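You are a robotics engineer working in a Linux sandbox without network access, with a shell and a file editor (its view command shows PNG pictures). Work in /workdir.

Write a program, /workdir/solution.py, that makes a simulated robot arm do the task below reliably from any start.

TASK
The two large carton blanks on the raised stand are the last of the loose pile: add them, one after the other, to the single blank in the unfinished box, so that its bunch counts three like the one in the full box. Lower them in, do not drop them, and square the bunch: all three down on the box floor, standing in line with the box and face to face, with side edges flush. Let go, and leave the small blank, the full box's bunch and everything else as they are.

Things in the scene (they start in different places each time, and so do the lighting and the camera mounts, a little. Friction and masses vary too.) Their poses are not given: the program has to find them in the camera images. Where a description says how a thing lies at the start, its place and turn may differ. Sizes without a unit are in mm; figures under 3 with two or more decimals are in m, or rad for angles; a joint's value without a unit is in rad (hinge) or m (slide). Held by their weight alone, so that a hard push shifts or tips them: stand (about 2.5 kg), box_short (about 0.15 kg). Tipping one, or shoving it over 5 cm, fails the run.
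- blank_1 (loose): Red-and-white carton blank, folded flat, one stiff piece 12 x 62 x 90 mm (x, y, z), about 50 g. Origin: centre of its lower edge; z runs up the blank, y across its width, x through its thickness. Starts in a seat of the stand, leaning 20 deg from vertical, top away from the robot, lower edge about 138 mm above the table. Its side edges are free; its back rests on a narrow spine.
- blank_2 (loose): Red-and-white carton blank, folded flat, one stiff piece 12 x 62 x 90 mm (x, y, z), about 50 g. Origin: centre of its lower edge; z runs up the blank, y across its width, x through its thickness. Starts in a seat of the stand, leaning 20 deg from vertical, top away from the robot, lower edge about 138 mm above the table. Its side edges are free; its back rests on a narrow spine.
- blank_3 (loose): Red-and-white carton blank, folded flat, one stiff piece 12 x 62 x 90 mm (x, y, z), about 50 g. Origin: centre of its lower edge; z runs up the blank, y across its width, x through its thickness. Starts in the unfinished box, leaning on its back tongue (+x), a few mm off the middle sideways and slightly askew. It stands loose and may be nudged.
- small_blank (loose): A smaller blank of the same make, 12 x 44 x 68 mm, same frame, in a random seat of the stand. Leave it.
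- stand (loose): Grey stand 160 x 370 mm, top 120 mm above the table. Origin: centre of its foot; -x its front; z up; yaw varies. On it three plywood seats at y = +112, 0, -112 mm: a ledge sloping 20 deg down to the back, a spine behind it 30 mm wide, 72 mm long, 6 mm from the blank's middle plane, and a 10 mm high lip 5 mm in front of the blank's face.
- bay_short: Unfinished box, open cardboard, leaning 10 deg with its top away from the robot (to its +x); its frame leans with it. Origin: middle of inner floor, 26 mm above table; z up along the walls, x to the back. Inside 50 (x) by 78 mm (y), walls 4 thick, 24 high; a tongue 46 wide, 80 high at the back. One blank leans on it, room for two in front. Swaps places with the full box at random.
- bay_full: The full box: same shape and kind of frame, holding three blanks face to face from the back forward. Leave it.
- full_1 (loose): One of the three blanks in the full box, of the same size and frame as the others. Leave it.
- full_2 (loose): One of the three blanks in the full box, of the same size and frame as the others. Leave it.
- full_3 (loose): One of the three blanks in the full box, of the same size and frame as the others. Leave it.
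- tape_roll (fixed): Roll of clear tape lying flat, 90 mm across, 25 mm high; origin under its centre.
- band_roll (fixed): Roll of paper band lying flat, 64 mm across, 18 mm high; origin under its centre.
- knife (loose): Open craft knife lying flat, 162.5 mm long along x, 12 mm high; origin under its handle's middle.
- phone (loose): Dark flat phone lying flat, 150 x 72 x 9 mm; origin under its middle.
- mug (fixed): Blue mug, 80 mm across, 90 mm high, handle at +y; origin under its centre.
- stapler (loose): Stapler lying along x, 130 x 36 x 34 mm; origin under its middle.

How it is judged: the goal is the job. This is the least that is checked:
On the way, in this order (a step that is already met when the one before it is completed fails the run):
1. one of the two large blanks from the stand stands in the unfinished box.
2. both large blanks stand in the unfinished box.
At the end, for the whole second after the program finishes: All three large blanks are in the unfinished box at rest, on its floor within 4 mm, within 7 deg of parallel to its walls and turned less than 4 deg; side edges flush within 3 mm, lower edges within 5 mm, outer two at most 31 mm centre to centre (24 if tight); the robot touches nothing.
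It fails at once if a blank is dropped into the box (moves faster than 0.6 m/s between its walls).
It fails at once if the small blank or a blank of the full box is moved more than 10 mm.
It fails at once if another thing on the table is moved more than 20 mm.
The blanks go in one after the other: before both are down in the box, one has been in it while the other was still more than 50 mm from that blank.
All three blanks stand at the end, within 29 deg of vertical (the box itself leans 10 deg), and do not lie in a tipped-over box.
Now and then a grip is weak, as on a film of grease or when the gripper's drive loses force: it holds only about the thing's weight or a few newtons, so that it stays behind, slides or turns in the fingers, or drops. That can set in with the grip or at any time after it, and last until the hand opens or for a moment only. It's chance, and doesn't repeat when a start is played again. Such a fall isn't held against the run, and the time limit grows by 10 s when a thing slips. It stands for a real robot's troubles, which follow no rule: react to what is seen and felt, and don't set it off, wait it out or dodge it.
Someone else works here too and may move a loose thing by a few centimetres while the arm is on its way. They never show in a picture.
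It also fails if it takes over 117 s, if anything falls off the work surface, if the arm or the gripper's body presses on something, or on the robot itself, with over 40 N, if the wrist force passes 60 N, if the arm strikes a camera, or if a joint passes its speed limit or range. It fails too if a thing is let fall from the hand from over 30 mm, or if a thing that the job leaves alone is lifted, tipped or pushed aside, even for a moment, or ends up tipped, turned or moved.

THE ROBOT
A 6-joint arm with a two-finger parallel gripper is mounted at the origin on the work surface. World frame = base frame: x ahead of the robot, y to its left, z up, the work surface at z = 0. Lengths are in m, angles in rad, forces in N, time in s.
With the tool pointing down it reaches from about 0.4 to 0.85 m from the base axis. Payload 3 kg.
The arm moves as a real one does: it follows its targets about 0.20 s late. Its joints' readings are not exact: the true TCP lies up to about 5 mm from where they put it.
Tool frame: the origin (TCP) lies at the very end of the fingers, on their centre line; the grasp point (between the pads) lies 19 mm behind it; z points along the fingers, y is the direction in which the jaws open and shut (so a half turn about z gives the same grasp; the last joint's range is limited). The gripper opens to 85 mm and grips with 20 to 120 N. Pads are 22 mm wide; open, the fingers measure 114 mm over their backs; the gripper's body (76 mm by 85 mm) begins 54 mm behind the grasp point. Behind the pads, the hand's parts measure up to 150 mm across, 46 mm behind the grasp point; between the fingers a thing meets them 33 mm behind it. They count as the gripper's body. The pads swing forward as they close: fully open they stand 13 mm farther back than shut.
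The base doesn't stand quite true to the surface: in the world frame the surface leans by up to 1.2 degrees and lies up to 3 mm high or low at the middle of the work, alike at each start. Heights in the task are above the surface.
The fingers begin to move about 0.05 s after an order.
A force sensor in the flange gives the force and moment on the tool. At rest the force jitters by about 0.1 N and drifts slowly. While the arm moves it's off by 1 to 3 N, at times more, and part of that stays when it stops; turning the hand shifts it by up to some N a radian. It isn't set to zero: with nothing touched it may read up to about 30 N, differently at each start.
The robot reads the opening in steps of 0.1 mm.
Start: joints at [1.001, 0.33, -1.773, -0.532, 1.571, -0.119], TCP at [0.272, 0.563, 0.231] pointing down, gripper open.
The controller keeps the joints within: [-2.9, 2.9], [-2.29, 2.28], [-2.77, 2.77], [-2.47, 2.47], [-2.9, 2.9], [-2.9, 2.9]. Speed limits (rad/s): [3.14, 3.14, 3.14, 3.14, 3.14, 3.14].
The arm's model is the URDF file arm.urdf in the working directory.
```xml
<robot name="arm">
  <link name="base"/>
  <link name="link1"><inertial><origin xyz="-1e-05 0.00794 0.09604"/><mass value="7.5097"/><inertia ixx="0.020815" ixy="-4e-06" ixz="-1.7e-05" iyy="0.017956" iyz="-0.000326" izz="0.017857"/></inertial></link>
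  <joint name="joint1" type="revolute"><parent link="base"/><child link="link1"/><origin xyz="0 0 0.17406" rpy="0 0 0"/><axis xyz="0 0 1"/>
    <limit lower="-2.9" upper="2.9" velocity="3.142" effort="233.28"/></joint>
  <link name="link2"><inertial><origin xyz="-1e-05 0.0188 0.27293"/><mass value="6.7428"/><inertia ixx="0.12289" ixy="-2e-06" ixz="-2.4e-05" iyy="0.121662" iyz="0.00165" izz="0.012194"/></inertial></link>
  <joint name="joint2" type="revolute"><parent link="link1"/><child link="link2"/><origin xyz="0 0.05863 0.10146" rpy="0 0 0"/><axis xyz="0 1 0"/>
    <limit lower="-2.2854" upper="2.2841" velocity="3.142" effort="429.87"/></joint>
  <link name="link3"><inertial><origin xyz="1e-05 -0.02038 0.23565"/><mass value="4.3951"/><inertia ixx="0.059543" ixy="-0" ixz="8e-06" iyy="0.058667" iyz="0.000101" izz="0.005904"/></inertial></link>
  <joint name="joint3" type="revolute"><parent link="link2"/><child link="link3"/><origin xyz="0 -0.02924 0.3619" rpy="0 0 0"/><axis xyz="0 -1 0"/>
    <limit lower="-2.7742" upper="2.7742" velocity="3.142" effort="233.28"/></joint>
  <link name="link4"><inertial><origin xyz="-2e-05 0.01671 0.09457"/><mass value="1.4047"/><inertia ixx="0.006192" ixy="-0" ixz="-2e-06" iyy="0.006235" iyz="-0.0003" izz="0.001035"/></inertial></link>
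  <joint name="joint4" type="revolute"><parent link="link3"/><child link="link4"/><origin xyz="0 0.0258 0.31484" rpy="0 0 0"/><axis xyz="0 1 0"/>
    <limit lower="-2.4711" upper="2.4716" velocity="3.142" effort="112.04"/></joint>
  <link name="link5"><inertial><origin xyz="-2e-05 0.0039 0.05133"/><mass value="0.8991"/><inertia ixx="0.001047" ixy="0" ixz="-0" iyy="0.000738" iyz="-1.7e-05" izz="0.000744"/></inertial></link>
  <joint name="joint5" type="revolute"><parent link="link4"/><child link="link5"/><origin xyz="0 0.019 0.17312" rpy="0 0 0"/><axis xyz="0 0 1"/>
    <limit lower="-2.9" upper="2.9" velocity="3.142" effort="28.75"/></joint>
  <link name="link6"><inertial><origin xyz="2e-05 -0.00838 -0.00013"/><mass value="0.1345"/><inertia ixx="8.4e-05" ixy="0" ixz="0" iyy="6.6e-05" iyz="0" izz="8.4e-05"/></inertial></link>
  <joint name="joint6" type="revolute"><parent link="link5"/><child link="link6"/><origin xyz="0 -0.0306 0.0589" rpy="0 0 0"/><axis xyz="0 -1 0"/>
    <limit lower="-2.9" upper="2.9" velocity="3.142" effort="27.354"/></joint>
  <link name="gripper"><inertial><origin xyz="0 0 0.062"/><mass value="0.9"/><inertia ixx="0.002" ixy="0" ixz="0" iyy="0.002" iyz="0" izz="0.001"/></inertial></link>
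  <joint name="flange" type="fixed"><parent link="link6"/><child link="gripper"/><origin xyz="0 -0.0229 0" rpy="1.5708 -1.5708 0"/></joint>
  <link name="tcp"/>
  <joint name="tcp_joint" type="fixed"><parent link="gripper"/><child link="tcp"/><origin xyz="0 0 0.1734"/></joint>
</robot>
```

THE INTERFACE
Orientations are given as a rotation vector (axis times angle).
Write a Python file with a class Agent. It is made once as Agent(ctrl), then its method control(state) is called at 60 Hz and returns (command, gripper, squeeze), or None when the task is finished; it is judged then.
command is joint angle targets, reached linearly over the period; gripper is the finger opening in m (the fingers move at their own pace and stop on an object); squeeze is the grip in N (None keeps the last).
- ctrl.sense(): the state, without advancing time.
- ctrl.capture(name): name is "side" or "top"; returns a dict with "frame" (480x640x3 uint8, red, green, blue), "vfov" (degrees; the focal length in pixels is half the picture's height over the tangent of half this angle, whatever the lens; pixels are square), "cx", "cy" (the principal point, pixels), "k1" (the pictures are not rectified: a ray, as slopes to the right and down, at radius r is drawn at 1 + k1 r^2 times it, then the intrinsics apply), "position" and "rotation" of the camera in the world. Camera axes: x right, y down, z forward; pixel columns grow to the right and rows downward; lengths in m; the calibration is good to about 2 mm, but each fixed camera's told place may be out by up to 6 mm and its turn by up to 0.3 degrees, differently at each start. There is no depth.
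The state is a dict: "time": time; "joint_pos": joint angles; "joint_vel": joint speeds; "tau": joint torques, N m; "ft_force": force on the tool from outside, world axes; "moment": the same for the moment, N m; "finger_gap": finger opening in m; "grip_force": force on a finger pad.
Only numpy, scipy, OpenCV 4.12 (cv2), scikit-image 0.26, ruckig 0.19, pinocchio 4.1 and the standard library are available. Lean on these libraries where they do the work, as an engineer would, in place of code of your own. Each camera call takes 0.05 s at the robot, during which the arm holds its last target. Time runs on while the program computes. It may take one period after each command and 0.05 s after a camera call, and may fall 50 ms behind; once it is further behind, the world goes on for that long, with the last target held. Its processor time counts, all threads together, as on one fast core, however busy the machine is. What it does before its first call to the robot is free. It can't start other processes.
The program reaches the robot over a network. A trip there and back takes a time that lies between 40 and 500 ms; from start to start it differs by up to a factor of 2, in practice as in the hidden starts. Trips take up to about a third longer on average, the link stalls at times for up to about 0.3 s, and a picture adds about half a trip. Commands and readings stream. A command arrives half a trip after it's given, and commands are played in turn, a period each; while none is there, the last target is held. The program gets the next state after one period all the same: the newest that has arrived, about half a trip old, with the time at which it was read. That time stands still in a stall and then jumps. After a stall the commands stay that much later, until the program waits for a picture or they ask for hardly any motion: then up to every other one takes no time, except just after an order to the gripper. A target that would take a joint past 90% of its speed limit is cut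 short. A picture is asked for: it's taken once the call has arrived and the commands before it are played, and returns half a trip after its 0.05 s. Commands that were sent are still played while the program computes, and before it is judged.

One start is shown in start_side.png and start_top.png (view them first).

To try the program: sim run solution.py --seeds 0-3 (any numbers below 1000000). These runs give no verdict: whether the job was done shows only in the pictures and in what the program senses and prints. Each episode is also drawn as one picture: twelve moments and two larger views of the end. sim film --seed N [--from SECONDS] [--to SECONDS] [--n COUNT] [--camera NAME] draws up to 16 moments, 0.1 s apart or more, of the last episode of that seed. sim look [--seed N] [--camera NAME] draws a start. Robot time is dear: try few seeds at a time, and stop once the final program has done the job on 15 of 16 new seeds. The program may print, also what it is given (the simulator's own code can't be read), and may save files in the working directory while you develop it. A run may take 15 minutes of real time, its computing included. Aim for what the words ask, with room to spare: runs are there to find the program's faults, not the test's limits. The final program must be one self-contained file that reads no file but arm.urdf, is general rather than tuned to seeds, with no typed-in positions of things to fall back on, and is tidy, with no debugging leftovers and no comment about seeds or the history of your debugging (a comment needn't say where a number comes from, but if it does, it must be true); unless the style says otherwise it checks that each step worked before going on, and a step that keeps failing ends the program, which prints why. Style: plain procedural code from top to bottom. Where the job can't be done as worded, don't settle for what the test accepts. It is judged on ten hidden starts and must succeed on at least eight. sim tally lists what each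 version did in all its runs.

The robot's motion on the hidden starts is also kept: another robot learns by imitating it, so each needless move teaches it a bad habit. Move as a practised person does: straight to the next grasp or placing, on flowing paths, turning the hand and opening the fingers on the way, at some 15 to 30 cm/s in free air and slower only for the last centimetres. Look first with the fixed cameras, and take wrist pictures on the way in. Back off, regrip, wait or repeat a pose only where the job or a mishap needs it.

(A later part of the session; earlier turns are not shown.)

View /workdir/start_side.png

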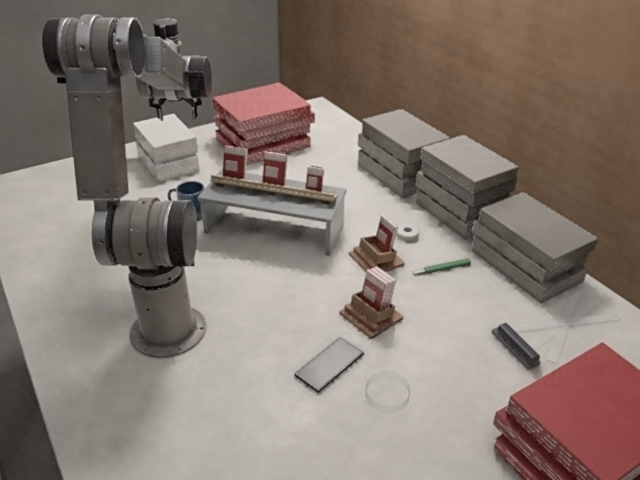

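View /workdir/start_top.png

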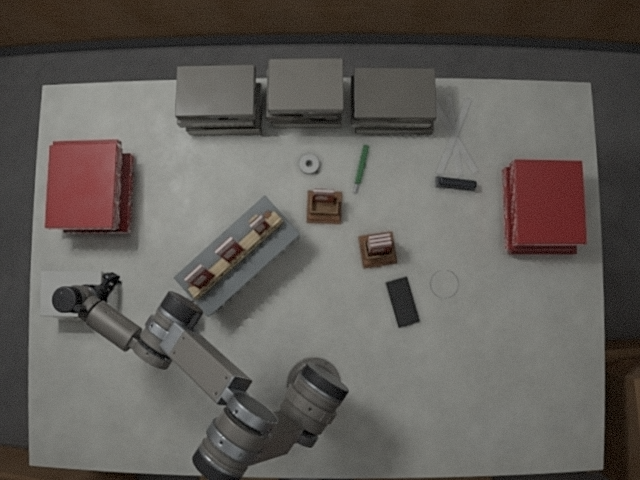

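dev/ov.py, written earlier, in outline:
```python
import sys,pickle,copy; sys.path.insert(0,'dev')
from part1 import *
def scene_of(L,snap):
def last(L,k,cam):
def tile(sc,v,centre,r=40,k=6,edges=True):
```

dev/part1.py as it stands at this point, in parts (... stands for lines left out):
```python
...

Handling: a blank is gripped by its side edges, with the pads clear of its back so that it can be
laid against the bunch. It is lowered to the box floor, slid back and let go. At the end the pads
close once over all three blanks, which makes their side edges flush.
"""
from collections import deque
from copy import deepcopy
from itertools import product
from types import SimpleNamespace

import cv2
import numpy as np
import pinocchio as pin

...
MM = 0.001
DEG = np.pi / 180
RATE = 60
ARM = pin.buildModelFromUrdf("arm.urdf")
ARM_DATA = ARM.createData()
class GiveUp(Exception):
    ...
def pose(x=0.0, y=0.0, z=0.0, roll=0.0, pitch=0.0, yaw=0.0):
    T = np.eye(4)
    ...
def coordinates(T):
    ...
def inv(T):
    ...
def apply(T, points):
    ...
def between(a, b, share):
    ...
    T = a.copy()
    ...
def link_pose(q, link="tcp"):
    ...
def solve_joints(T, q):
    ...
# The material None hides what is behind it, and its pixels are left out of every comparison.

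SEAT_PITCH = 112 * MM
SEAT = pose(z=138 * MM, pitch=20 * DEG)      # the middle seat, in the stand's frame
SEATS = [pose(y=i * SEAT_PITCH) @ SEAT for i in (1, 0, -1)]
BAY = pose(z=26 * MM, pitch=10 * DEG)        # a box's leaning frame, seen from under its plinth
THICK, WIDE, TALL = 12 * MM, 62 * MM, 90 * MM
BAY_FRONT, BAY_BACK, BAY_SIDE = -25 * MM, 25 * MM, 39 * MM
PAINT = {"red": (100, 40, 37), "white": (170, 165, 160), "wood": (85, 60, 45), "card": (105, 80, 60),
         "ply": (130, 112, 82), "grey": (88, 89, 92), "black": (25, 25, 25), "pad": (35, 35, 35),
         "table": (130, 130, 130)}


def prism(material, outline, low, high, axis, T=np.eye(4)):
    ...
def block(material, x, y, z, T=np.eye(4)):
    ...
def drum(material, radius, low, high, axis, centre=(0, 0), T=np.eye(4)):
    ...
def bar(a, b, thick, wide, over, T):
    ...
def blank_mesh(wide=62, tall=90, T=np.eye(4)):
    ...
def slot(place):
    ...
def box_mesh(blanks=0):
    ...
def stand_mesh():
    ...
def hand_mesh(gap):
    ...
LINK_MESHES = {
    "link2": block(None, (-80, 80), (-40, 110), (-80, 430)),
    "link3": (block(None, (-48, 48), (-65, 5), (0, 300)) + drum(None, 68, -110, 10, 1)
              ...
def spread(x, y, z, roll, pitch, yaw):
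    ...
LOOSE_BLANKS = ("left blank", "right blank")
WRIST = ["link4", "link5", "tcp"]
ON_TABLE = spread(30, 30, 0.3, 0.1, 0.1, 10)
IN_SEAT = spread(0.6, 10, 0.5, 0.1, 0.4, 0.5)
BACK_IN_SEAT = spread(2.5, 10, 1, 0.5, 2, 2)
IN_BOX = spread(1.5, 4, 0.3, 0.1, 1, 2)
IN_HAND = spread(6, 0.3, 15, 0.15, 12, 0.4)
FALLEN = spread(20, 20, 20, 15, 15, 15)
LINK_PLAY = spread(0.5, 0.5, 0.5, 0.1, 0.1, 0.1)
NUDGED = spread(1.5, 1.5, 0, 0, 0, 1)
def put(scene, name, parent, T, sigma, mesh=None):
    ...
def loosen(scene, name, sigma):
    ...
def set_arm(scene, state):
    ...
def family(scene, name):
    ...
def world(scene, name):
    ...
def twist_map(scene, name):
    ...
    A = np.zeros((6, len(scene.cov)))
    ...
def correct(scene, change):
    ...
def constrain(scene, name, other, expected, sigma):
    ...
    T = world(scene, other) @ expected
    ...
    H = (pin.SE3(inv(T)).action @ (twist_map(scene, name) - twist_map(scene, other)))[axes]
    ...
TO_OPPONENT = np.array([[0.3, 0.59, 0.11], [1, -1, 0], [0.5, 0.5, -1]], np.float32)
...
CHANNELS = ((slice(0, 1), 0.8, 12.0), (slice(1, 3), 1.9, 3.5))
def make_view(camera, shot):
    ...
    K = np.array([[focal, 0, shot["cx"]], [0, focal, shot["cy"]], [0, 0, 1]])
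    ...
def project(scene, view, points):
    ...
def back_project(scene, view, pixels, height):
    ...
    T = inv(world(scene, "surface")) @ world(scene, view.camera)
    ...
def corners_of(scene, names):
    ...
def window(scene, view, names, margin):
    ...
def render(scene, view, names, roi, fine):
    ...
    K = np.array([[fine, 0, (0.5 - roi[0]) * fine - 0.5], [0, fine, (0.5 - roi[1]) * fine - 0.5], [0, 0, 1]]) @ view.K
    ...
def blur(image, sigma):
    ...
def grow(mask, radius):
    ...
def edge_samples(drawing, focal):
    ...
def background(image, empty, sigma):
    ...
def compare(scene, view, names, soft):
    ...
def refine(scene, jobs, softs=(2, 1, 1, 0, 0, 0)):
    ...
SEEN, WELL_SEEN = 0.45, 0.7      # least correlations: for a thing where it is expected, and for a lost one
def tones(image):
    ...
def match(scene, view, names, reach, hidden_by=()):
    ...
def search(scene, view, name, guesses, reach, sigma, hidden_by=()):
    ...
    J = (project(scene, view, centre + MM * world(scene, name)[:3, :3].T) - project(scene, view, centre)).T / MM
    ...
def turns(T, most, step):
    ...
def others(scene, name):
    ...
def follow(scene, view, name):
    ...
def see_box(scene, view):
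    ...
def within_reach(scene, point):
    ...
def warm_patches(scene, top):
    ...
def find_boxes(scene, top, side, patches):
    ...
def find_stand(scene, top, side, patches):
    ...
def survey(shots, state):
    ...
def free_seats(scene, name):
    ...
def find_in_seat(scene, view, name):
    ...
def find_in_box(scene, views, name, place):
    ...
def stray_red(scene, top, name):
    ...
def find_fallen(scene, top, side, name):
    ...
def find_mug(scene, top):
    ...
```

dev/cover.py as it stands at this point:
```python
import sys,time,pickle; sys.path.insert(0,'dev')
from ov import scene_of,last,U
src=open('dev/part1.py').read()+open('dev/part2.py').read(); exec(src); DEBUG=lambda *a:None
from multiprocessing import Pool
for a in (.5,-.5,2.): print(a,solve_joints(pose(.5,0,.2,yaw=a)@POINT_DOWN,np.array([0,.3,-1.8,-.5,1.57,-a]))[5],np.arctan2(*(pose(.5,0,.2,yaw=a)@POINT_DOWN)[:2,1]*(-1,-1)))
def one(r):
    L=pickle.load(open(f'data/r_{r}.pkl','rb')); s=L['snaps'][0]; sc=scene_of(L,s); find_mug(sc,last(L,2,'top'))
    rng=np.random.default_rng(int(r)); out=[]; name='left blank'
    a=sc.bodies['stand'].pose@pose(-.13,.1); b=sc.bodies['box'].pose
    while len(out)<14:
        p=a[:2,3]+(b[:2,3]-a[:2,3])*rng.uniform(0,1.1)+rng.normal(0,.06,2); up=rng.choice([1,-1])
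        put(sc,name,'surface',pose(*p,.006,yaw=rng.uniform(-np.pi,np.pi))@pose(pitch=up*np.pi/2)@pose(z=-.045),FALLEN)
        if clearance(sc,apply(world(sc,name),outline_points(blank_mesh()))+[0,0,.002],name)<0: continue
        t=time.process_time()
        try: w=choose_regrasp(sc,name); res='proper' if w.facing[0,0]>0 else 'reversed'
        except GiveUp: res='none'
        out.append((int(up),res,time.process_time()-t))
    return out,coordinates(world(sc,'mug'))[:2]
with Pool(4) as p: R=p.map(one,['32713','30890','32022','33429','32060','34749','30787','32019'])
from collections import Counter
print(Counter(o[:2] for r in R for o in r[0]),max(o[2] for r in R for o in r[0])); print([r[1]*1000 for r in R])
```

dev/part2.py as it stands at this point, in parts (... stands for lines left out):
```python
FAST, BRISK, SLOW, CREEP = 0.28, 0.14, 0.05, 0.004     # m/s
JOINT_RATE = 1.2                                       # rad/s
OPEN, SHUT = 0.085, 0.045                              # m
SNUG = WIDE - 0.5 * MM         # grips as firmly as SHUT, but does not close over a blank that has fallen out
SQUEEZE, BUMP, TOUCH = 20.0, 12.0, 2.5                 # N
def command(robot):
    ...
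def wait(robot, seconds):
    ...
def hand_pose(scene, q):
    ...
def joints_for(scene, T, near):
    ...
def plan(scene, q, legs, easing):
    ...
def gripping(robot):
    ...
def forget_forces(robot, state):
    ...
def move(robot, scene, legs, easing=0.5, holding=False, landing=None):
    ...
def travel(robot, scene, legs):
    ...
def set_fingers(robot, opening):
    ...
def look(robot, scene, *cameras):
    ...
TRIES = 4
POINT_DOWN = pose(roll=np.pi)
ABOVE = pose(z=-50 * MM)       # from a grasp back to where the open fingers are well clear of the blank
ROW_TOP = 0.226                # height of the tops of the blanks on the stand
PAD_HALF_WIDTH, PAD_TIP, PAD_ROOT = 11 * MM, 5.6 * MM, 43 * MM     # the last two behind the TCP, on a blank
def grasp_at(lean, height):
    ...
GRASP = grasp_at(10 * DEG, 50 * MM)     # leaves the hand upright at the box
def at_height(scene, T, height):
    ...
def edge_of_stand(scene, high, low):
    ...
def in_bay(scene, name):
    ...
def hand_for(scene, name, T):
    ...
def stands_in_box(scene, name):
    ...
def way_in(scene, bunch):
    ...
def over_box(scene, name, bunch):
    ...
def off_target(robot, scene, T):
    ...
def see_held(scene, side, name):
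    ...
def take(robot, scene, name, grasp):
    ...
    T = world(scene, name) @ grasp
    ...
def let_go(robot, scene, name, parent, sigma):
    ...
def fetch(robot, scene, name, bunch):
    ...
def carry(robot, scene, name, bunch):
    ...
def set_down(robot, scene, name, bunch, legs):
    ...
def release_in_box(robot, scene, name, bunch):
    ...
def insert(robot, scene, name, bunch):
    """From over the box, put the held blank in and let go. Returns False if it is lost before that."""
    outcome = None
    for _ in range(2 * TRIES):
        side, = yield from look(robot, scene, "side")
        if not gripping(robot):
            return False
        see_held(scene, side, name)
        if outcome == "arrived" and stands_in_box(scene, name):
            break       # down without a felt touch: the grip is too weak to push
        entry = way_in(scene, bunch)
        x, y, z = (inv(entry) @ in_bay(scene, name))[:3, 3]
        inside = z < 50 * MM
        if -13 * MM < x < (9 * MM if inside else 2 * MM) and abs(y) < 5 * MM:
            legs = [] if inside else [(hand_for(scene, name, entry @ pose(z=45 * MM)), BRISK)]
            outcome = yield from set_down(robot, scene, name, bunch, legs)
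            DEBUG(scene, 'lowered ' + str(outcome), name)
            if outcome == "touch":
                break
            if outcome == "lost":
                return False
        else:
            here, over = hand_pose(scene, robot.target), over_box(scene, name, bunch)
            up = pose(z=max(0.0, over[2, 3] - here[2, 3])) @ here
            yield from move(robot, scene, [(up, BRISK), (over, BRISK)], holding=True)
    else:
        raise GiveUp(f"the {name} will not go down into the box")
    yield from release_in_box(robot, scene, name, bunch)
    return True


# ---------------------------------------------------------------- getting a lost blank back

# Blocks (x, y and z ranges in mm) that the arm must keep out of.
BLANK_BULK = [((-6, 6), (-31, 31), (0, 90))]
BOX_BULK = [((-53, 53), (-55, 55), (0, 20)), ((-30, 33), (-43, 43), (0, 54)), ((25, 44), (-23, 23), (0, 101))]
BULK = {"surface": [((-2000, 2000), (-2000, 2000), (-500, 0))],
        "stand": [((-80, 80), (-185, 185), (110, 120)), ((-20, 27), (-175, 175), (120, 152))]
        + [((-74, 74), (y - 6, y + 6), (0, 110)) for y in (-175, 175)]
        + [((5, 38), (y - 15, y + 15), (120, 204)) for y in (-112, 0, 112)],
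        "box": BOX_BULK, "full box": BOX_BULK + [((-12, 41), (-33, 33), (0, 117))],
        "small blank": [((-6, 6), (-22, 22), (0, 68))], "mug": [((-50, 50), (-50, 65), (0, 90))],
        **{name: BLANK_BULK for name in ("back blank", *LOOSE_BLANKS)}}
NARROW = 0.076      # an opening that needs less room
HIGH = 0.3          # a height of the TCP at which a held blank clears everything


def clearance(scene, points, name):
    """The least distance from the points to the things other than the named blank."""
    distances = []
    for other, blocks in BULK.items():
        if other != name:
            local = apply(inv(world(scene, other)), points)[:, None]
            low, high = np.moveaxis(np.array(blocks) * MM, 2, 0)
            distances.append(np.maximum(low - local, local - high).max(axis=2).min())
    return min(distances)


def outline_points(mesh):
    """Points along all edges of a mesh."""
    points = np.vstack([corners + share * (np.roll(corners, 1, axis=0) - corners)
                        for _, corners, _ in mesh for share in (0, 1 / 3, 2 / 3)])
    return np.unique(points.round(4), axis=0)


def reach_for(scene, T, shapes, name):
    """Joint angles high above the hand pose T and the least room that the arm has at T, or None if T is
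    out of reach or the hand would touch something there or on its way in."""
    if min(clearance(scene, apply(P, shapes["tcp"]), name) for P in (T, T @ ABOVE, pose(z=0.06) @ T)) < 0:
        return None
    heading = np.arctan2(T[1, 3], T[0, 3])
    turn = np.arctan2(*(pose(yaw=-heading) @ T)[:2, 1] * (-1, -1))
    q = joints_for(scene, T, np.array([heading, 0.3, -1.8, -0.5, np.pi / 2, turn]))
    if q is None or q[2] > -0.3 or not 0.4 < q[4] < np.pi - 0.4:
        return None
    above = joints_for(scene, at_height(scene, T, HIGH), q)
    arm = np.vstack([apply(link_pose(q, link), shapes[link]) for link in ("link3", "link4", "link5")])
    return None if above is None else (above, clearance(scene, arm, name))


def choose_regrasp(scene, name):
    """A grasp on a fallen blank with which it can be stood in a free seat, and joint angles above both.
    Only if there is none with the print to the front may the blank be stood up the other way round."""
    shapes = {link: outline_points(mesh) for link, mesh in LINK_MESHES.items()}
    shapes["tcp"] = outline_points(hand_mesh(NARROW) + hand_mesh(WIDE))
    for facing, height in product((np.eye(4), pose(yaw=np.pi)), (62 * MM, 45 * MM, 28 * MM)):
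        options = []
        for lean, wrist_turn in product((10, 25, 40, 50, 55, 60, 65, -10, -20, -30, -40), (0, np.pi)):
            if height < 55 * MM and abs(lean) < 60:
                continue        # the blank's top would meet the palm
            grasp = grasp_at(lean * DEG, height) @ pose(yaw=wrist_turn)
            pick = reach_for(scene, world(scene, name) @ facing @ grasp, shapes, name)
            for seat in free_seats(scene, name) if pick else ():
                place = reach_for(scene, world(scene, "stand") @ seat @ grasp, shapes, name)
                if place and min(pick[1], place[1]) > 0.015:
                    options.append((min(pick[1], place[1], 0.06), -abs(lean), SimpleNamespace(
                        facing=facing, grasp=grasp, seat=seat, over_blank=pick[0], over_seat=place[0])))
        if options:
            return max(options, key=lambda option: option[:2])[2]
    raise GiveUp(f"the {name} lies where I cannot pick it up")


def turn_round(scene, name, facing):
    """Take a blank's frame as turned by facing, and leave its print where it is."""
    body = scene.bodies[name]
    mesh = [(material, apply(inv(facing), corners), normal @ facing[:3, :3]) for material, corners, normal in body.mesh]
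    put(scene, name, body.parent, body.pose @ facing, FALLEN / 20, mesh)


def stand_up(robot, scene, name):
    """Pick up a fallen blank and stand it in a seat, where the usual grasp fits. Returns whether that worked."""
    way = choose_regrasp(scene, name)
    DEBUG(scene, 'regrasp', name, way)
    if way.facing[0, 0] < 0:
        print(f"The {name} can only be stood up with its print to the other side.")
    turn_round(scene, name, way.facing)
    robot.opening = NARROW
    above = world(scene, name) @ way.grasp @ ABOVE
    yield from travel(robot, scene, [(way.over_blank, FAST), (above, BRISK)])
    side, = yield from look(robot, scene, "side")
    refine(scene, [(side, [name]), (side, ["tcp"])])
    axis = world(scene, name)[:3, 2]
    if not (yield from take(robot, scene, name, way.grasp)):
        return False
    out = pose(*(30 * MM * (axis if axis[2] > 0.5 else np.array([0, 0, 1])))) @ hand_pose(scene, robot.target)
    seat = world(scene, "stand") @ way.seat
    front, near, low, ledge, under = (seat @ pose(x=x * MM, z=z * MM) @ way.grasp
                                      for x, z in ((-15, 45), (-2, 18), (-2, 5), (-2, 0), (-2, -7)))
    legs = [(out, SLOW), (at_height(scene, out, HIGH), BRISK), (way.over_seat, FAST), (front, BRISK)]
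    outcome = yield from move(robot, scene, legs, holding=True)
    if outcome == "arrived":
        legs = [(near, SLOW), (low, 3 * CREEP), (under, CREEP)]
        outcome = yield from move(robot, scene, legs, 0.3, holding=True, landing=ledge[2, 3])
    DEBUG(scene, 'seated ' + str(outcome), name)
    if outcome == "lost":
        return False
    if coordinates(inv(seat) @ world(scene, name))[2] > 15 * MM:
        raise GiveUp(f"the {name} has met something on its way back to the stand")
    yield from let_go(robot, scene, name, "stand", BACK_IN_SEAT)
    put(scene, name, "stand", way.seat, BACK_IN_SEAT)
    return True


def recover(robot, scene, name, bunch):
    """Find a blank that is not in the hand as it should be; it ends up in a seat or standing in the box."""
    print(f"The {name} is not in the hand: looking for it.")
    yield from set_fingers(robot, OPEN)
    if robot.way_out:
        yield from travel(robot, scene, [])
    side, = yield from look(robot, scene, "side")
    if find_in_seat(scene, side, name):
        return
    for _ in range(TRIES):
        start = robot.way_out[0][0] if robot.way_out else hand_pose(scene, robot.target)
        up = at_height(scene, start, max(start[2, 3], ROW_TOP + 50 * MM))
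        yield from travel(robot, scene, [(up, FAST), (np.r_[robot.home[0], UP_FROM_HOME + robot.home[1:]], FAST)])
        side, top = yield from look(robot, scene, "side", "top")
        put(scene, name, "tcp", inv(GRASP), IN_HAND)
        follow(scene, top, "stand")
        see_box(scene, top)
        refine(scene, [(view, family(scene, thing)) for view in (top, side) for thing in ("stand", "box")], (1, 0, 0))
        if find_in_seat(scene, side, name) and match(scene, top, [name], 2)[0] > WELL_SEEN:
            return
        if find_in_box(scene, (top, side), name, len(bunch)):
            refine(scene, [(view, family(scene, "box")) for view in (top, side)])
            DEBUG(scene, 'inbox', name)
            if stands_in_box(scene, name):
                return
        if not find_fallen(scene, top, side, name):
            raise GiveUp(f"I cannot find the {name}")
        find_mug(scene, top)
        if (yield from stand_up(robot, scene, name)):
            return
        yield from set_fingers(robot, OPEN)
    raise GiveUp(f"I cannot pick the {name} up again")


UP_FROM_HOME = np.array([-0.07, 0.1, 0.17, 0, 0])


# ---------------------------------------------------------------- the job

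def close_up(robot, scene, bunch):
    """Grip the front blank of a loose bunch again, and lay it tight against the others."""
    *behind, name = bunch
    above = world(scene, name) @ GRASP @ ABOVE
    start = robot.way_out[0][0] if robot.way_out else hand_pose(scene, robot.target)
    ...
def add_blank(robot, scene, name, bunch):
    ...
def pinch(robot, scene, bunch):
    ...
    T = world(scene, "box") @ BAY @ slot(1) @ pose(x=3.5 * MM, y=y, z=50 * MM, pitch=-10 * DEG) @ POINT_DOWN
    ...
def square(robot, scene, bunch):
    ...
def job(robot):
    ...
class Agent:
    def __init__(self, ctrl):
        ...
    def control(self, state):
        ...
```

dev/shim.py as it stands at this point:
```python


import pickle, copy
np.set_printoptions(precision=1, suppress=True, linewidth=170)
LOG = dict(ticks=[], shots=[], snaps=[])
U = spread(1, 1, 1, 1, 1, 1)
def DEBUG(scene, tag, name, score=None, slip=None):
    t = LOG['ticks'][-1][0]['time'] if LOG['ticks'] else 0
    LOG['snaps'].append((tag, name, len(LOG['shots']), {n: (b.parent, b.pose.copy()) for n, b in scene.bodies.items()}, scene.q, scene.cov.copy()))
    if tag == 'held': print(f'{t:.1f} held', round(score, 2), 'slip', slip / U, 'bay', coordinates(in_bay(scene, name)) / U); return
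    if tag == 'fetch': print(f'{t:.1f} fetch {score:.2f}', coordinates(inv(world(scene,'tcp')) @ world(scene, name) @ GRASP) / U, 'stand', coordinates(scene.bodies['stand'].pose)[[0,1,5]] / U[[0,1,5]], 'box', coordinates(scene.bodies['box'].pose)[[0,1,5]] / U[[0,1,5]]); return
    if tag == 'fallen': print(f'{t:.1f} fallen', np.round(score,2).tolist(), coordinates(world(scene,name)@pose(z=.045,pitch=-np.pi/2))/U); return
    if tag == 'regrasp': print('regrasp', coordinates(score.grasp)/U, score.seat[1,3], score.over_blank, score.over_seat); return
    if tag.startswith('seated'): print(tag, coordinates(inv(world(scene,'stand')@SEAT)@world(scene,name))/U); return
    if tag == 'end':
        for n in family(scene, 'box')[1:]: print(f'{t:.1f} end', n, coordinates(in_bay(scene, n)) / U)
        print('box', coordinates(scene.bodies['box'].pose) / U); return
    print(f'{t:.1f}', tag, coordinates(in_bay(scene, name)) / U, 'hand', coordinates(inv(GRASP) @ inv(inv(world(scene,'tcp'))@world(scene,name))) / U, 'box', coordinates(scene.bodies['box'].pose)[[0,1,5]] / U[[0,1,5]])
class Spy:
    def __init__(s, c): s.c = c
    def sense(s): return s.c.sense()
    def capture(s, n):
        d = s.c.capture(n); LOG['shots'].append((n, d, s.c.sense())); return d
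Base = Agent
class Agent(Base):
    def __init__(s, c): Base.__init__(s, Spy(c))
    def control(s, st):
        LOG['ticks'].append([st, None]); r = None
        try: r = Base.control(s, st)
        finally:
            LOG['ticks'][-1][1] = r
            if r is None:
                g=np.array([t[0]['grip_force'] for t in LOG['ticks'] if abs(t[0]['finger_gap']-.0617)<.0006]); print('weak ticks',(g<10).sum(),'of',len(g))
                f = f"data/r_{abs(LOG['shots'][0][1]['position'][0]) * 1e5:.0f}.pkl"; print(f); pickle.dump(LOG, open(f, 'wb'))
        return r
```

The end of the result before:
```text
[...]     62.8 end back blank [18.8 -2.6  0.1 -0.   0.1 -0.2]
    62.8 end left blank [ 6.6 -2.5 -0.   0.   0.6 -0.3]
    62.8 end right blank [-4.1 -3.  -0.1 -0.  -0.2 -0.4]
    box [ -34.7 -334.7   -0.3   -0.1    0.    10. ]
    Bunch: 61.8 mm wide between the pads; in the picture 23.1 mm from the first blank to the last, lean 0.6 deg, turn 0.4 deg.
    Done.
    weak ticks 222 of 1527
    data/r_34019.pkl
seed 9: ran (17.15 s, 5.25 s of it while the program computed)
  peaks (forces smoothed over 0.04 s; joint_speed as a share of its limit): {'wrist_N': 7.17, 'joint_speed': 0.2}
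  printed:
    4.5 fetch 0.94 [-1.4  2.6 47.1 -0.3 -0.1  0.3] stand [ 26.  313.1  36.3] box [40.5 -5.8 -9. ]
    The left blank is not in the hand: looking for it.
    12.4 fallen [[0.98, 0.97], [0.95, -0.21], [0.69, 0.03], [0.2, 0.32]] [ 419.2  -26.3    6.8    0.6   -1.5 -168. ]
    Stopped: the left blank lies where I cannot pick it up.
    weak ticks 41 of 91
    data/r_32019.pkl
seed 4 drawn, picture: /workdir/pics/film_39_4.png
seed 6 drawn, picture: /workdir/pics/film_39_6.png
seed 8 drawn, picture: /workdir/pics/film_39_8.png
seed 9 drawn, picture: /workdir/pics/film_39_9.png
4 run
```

```bash
cd /workdir; cat >> dev/part1.py <<'E'


def clear_spots(scene, top):
    """Points of the surface, well within reach, with nothing to be seen near them."""
    marks = np.abs(blur(top.image[..., 0], 1) - blur(top.image[..., 0], 3)) > 0.03 * np.median(top.image[..., 0])
    marks = back_project(scene, top, np.argwhere(marks)[:, ::-1], 0)
    ring = [(r * np.cos(a), r * np.sin(a), 0) for r in np.arange(0.44, 0.7, 0.04) for a in np.arange(-1, 1, 0.08)]
    points = apply(inv(world(scene, "surface")), ring)[:, :2]
    return [point for point in points if np.linalg.norm(marks - point, axis=1).min() > 0.085]
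E
cat > dev/spots.py <<'E'
import sys,glob; sys.path.insert(0,'dev')
from ov import *
T=[]
for f in sorted(glob.glob('data/r_*.pkl'))[:12]:
    L=pickle.load(open(f,'rb')); sc=scene_of(L,L['snaps'][0]); top=last(L,2,'top')
    im=np.clip(cv2.transform(top.image,inv(TO_OPPONENT))[...,::-1]*1.3,0,255).astype(np.uint8).copy()
    marks = np.abs(blur(top.image[..., 0], 1) - blur(top.image[..., 0], 3)) > 0.03 * np.median(top.image[..., 0])
    im[marks]=im[marks]*.5+np.array([0,0,120])
    S=clear_spots(sc,top); print(f,len(S),np.median(top.image[...,0]))
    for p in S: cv2.circle(im,tuple(project(sc,top,apply(world(sc,'surface'),[*p,0])).round().astype(int).tolist()),2,(0,255,0),-1)
    T.append(im[90:400,100:560])
save(T)
E
OPENBLAS_NUM_THREADS=1 python dev/spots.py
```

View /tmp/ov.png

```text
data/r_30787.pkl 11 114.7176
data/r_30890.pkl 1 117.06341
data/r_31146.pkl 6 109.02229
data/r_31683.pkl 7 108.25673
data/r_32019.pkl 10 112.41189
data/r_32022.pkl 0 115.48462
data/r_32060.pkl 10 114.68477
data/r_32713.pkl 3 113.48511
data/r_32821.pkl 25 106.294205
data/r_33429.pkl 4 111.97418
data/r_34019.pkl 0 107.924286
data/r_34489.pkl 5 113.1304
```

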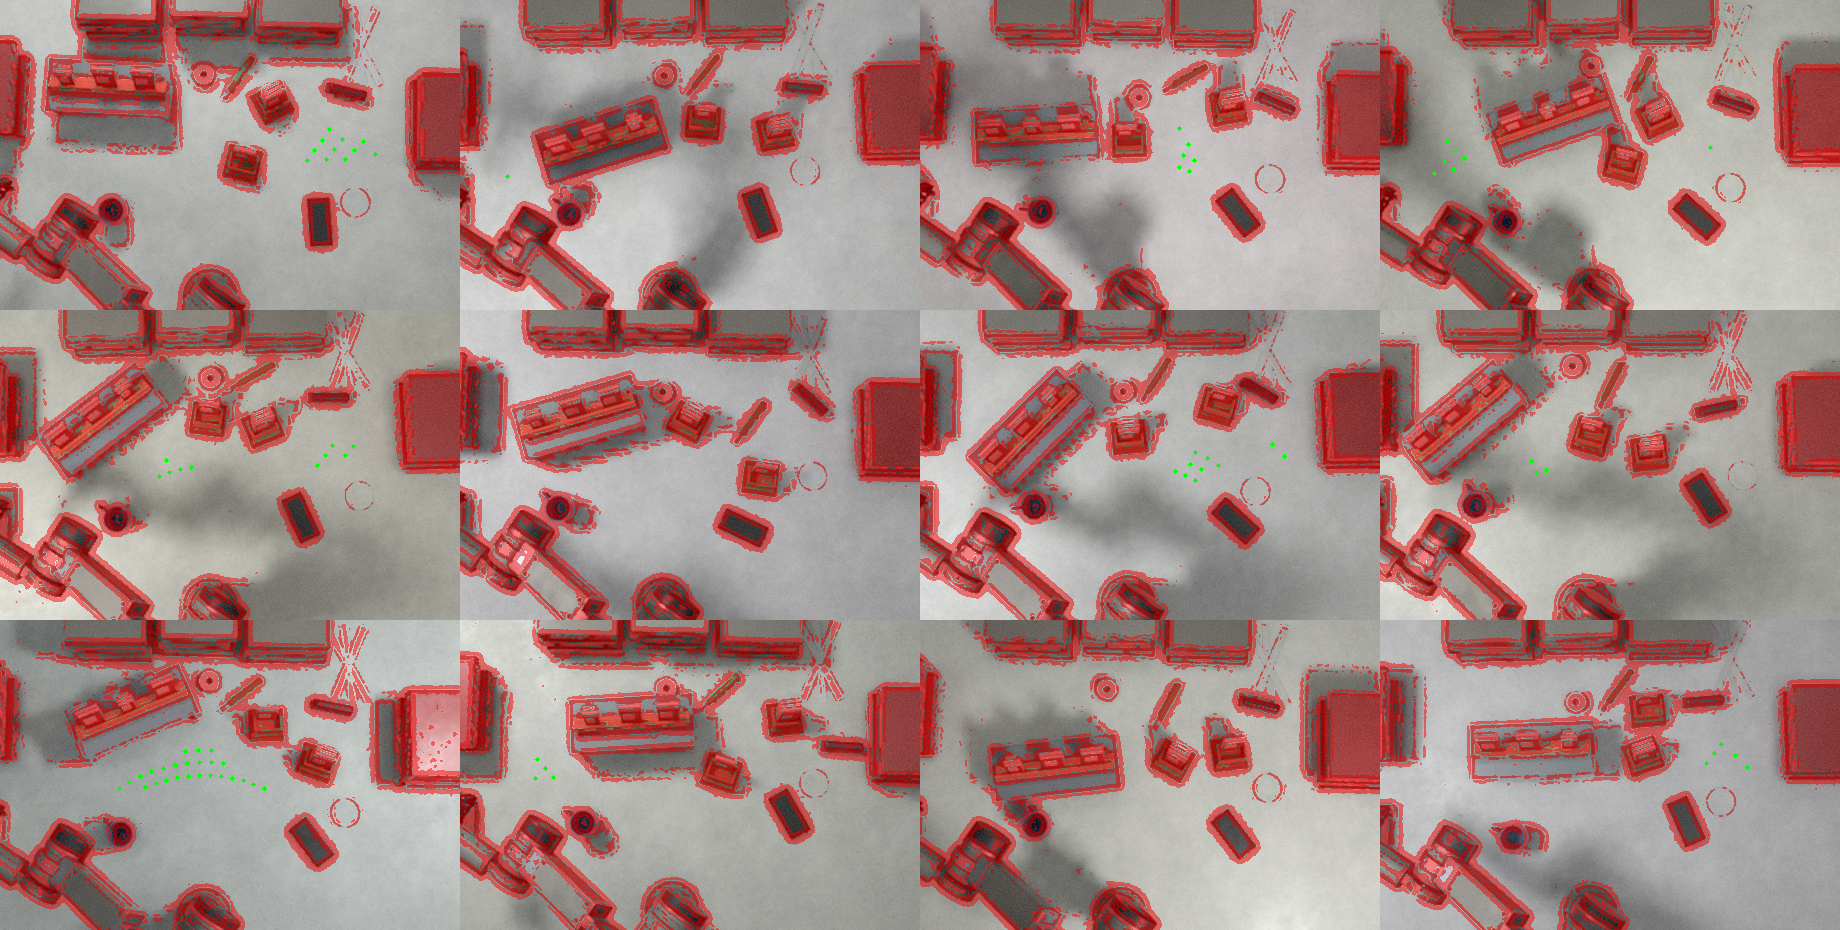

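```bash
cd /workdir; python - <<'E'
s=open('dev/part1.py').read()
s=s.replace('np.arange(0.44, 0.7, 0.04)','np.arange(0.36, 0.7, 0.04)').replace('.min() > 0.085]','.min() > 0.07]')
s=s.replace('from itertools import product','from itertools import islice, product')
s=s.replace('BAY_FRONT, BAY_BACK, BAY_SIDE = -25 * MM, 25 * MM, 39 * MM','BAY_FRONT, BAY_BACK = -25 * MM, 25 * MM')
open('dev/part1.py','w').write(s)
s=open('dev/part2.py').read()
a=s.index('# ---------------------------------------------------------------- getting a lost'); b=s.index('# ---------------------------------------------------------------- the job')
old=s[a:b]
bulk=old[:old.index('NARROW = ')]
new=bulk+'''NARROW = 0.076                                      # an opening that needs less room
HIGH = 0.3                                          # a height of the TCP at which a held blank clears everything
WRIST_TURNS = (np.eye(4), pose(yaw=np.pi))          # both give the same grasp
UP_FROM_HOME = np.array([0, -0.07, 0.1, 0.17, 0, 0])


def outline_points(mesh):
    """Points along all edges of a mesh."""
    points = np.vstack([corners + share * (np.roll(corners, 1, axis=0) - corners)
                        for _, corners, _ in mesh for share in (0, 1 / 3, 2 / 3)])
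    return np.unique(points.round(4), axis=0)


HAND_POINTS = outline_points(hand_mesh(NARROW) + hand_mesh(WIDE))
ARM_POINTS = {link: outline_points(LINK_MESHES[link]) for link in ("link3", "link4", "link5")}


def clearance(scene, points, name):
    """The least distance from the points to the things other than the named blank."""
    distances = []
    for other, blocks in BULK.items():
        if other != name:
            local = apply(inv(world(scene, other)), points)[:, None]
            low, high = np.moveaxis(np.array(blocks) * MM, 2, 0)
            distances.append(np.maximum(low - local, local - high).max(axis=2).min())
    return min(distances)


def reach_for(scene, T, name):
    """Joint angles high above the hand pose T and the least room that the arm has at T, or None if T is
    out of reach or the robot would touch something there or on its way in."""
    if any(clearance(scene, apply(P, HAND_POINTS), name) < 0 for P in (T, T @ ABOVE, pose(z=0.06) @ T)):
        return None
    heading = np.arctan2(T[1, 3], T[0, 3])
    turn = np.arctan2(*-(pose(yaw=-heading) @ T)[:2, 1])
    q = joints_for(scene, T, np.array([heading, 0.3, -1.8, -0.5, np.pi / 2, turn]))
    if q is None or q[2] > -0.3 or not 0.4 < q[4] < np.pi - 0.4:
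        return None
    above = joints_for(scene, at_height(scene, T, HIGH), q)
    room = clearance(scene, np.vstack([apply(link_pose(q, link), points) for link, points in ARM_POINTS.items()]), name)
    return SimpleNamespace(above=above, room=room) if above is not None and room > 0.015 else None


def best_way(scene, name, leans, heights, goals):
    """The grasp on a blank, and the goal to bring it to, that leave the arm the most room; the first
    such pair if there is room to spare, and None if there is no pair in reach."""
    ways = []
    for lean, height, turn in product(leans, heights, WRIST_TURNS):
        grasp = grasp_at(lean * DEG, height * MM) @ turn
        pick = reach_for(scene, world(scene, name) @ grasp, name)
        for goal in goals if pick else ():
            place = reach_for(scene, goal @ grasp, name)
            if place:
                ways.append(SimpleNamespace(grasp=grasp, goal=goal, over_blank=pick.above, over_goal=place.above,
                                            room=min(pick.room, place.room)))
                if ways[-1].room > 0.05:
                    return ways[-1]
    return max(ways, key=lambda way: way.room, default=None)


def way_to_seat(scene, name):
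    """A grasp low on the blank must be steep, or the blank's top would meet the palm."""
    seats = [world(scene, "stand") @ seat for seat in free_seats(scene, name)]
    return (best_way(scene, name, (10, -10, -20, 25, -30, 40, -40, 50, 55, 60), (62,), seats)
            or best_way(scene, name, (60, 65), (45, 28), seats))


def way_to_clear_spot(scene, top, name):
    """To lay a blank down nearby so that it can be gripped at a slant, as the seats need."""
    here = scene.bodies[name].pose[:2, 3]
    flat = (world(scene, "surface") @ pose(*spot, THICK / 2, pitch=90 * DEG, yaw=yaw * DEG) @ pose(z=-TALL / 2)
            for spot in sorted(clear_spots(scene, top), key=lambda spot: np.linalg.norm(spot - here))
            for yaw in (0, 60, -60))
    handy = (T for T in flat if any(reach_for(scene, T @ grasp_at(55 * DEG, 62 * MM) @ turn, name)
                                    for turn in WRIST_TURNS))
    return best_way(scene, name, (90, 75, 60), (45, 25, 65), list(islice(handy, 12)))


def turn_round(scene, name):
    """Take a blank's back as its front, and leave its print where it is."""
    body, half_turn = scene.bodies[name], pose(yaw=np.pi)
    mesh = [(material, apply(half_turn, corners), apply(half_turn, normal)) for material, corners, normal in body.mesh]
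    put(scene, name, body.parent, body.pose @ half_turn, FALLEN / 20, mesh)


def shift(robot, scene, name, way, up):
    """Pick a blank up and put it down at the way's goal, coming in against the direction up, which is
    in the goal's frame. Returns whether that worked."""
    DEBUG(scene, 'regrasp', name, way)
    robot.opening = NARROW
    yield from travel(robot, scene, [(way.over_blank, FAST), (world(scene, name) @ way.grasp @ ABOVE, BRISK)])
    side, = yield from look(robot, scene, "side")
    refine(scene, [(side, [name]), (side, ["tcp"])])
    axis = world(scene, name)[:3, 2]
    if not (yield from take(robot, scene, name, way.grasp)):
        return False
    out = pose(*30 * MM * (axis if axis[2] > 0.5 else np.array([0, 0, 1]))) @ hand_pose(scene, robot.target)
    over, near, low, down, under = (way.goal @ pose(*height * MM * np.array(up)) @ way.grasp
                                    for height in (45, 18, 5, 0, -7))
    legs = [(out, SLOW), (at_height(scene, out, HIGH), BRISK), (way.over_goal, FAST), (over, BRISK)]
    outcome = yield from move(robot, scene, legs, holding=True)
    if outcome == "arrived":
        legs = [(near, SLOW), (low, 3 * CREEP), (under, CREEP)]
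        outcome = yield from move(robot, scene, legs, 0.3, holding=True, landing=down[2, 3])
    DEBUG(scene, 'seated ' + str(outcome), name, way)
    if outcome == "lost":
        return False
    if world(scene, "tcp")[2, 3] > down[2, 3] + 20 * MM:
        raise GiveUp(f"I cannot put the {name} down again")
    yield from let_go(robot, scene, name, "surface", FALLEN / 5)
    return True


def stand_up(robot, scene, top, name):
    """Bring a fallen blank back to a seat, where the usual grasp fits. Returns whether that worked."""
    way = way_to_seat(scene, name)
    if not way and world(scene, name)[2, 0] > 0:
        print(f"The {name} lies on its print, and can only be stood up with that to the other side.")
        turn_round(scene, name)
        way = way_to_seat(scene, name)
    if not way:
        way = way_to_clear_spot(scene, top, name)
        if way and not (yield from shift(robot, scene, name, way, (-1, 0, 0))):
            return False
        way = way and way_to_seat(scene, name)
    if not way:
        raise GiveUp(f"the {name} lies where I cannot pick it up")
    if not (yield from shift(robot, scene, name, way, (-0.08, 0, 1))):
        return False
    put(scene, name, "stand", inv(world(scene, "stand")) @ way.goal, BACK_IN_SEAT)
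    return True


'''
rec=old[old.index('def recover('):old.index('UP_FROM_HOME = ')]
rec=rec.replace('np.r_[robot.home[0], UP_FROM_HOME + robot.home[1:]]','robot.home + UP_FROM_HOME').replace('stand_up(robot, scene, name)','stand_up(robot, scene, top, name)')
s=s[:a]+new+rec+s[b:]
open('dev/part2.py','w').write(s)
s=open('dev/shim.py').read()
s=s.replace("score.seat[1,3], score.over_blank, score.over_seat)","coordinates(score.goal@pose(z=.045,pitch=-np.pi/2))/U, score.over_blank, score.over_goal, score.room)").replace("inv(world(scene,'stand')@SEAT)@world","inv(score.goal)@world")
open('dev/shim.py','w').write(s)
E
cat > dev/cover.py <<'E'
import sys,time,pickle; sys.path.insert(0,'dev')
from ov import scene_of,last,U
src=open('dev/part1.py').read()+open('dev/part2.py').read(); exec(src); DEBUG=lambda *a:None
from multiprocessing import Pool
def one(r):
    L=pickle.load(open(f'data/r_{r}.pkl','rb')); s=L['snaps'][0]; sc=scene_of(L,s); top=last(L,2,'top'); find_mug(sc,top)
    rng=np.random.default_rng(int(r)); out=[]; name='left blank'
    a=sc.bodies['stand'].pose@pose(-.13,.1); b=sc.bodies['box'].pose
    while len(out)<14:
        p=a[:2,3]+(b[:2,3]-a[:2,3])*rng.uniform(0,1.1)+rng.normal(0,.06,2)
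        put(sc,name,'surface',pose(*p,.006,yaw=rng.uniform(-np.pi,np.pi))@pose(pitch=np.pi/2)@pose(z=-.045),FALLEN)
        if clearance(sc,apply(world(sc,name),outline_points(blank_mesh()))+[0,0,.002],name)<0: continue
        t=time.process_time(); res='direct'
        if not way_to_seat(sc,name):
            w=way_to_clear_spot(sc,top,name); res='none'
            if w:
                put(sc,name,'surface',inv(world(sc,'surface'))@w.goal,FALLEN); res='relay' if way_to_seat(sc,name) else 'stuck'
        out.append((res,time.process_time()-t))
    return out
with Pool(4) as p: R=p.map(one,['32713','30890','32022','33429','32060','34749','30787','32019','34019'])
from collections import Counter
print([dict(Counter(o[0] for o in r)) for r in R]); print(Counter(o[0] for r in R for o in r),max(o[1] for r in R for o in r))
E
OPENBLAS_NUM_THREADS=1 python dev/cover.py
```

```text
[{'direct': 9, 'relay': 4, 'none': 1}, {'none': 11, 'relay': 3}, {'direct': 10, 'relay': 2, 'none': 2}, {'direct': 3, 'none': 6, 'relay': 5}, {'direct': 8, 'relay': 4, 'none': 2}, {'direct': 7, 'none': 2, 'relay': 5}, {'none': 3, 'direct': 8, 'relay': 3}, {'direct': 7, 'none': 5, 'relay': 2}, {'none': 6, 'relay': 7, 'direct': 1}]
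Counter({'direct': 53, 'none': 38, 'relay': 35}) 0.8176891689999994
```

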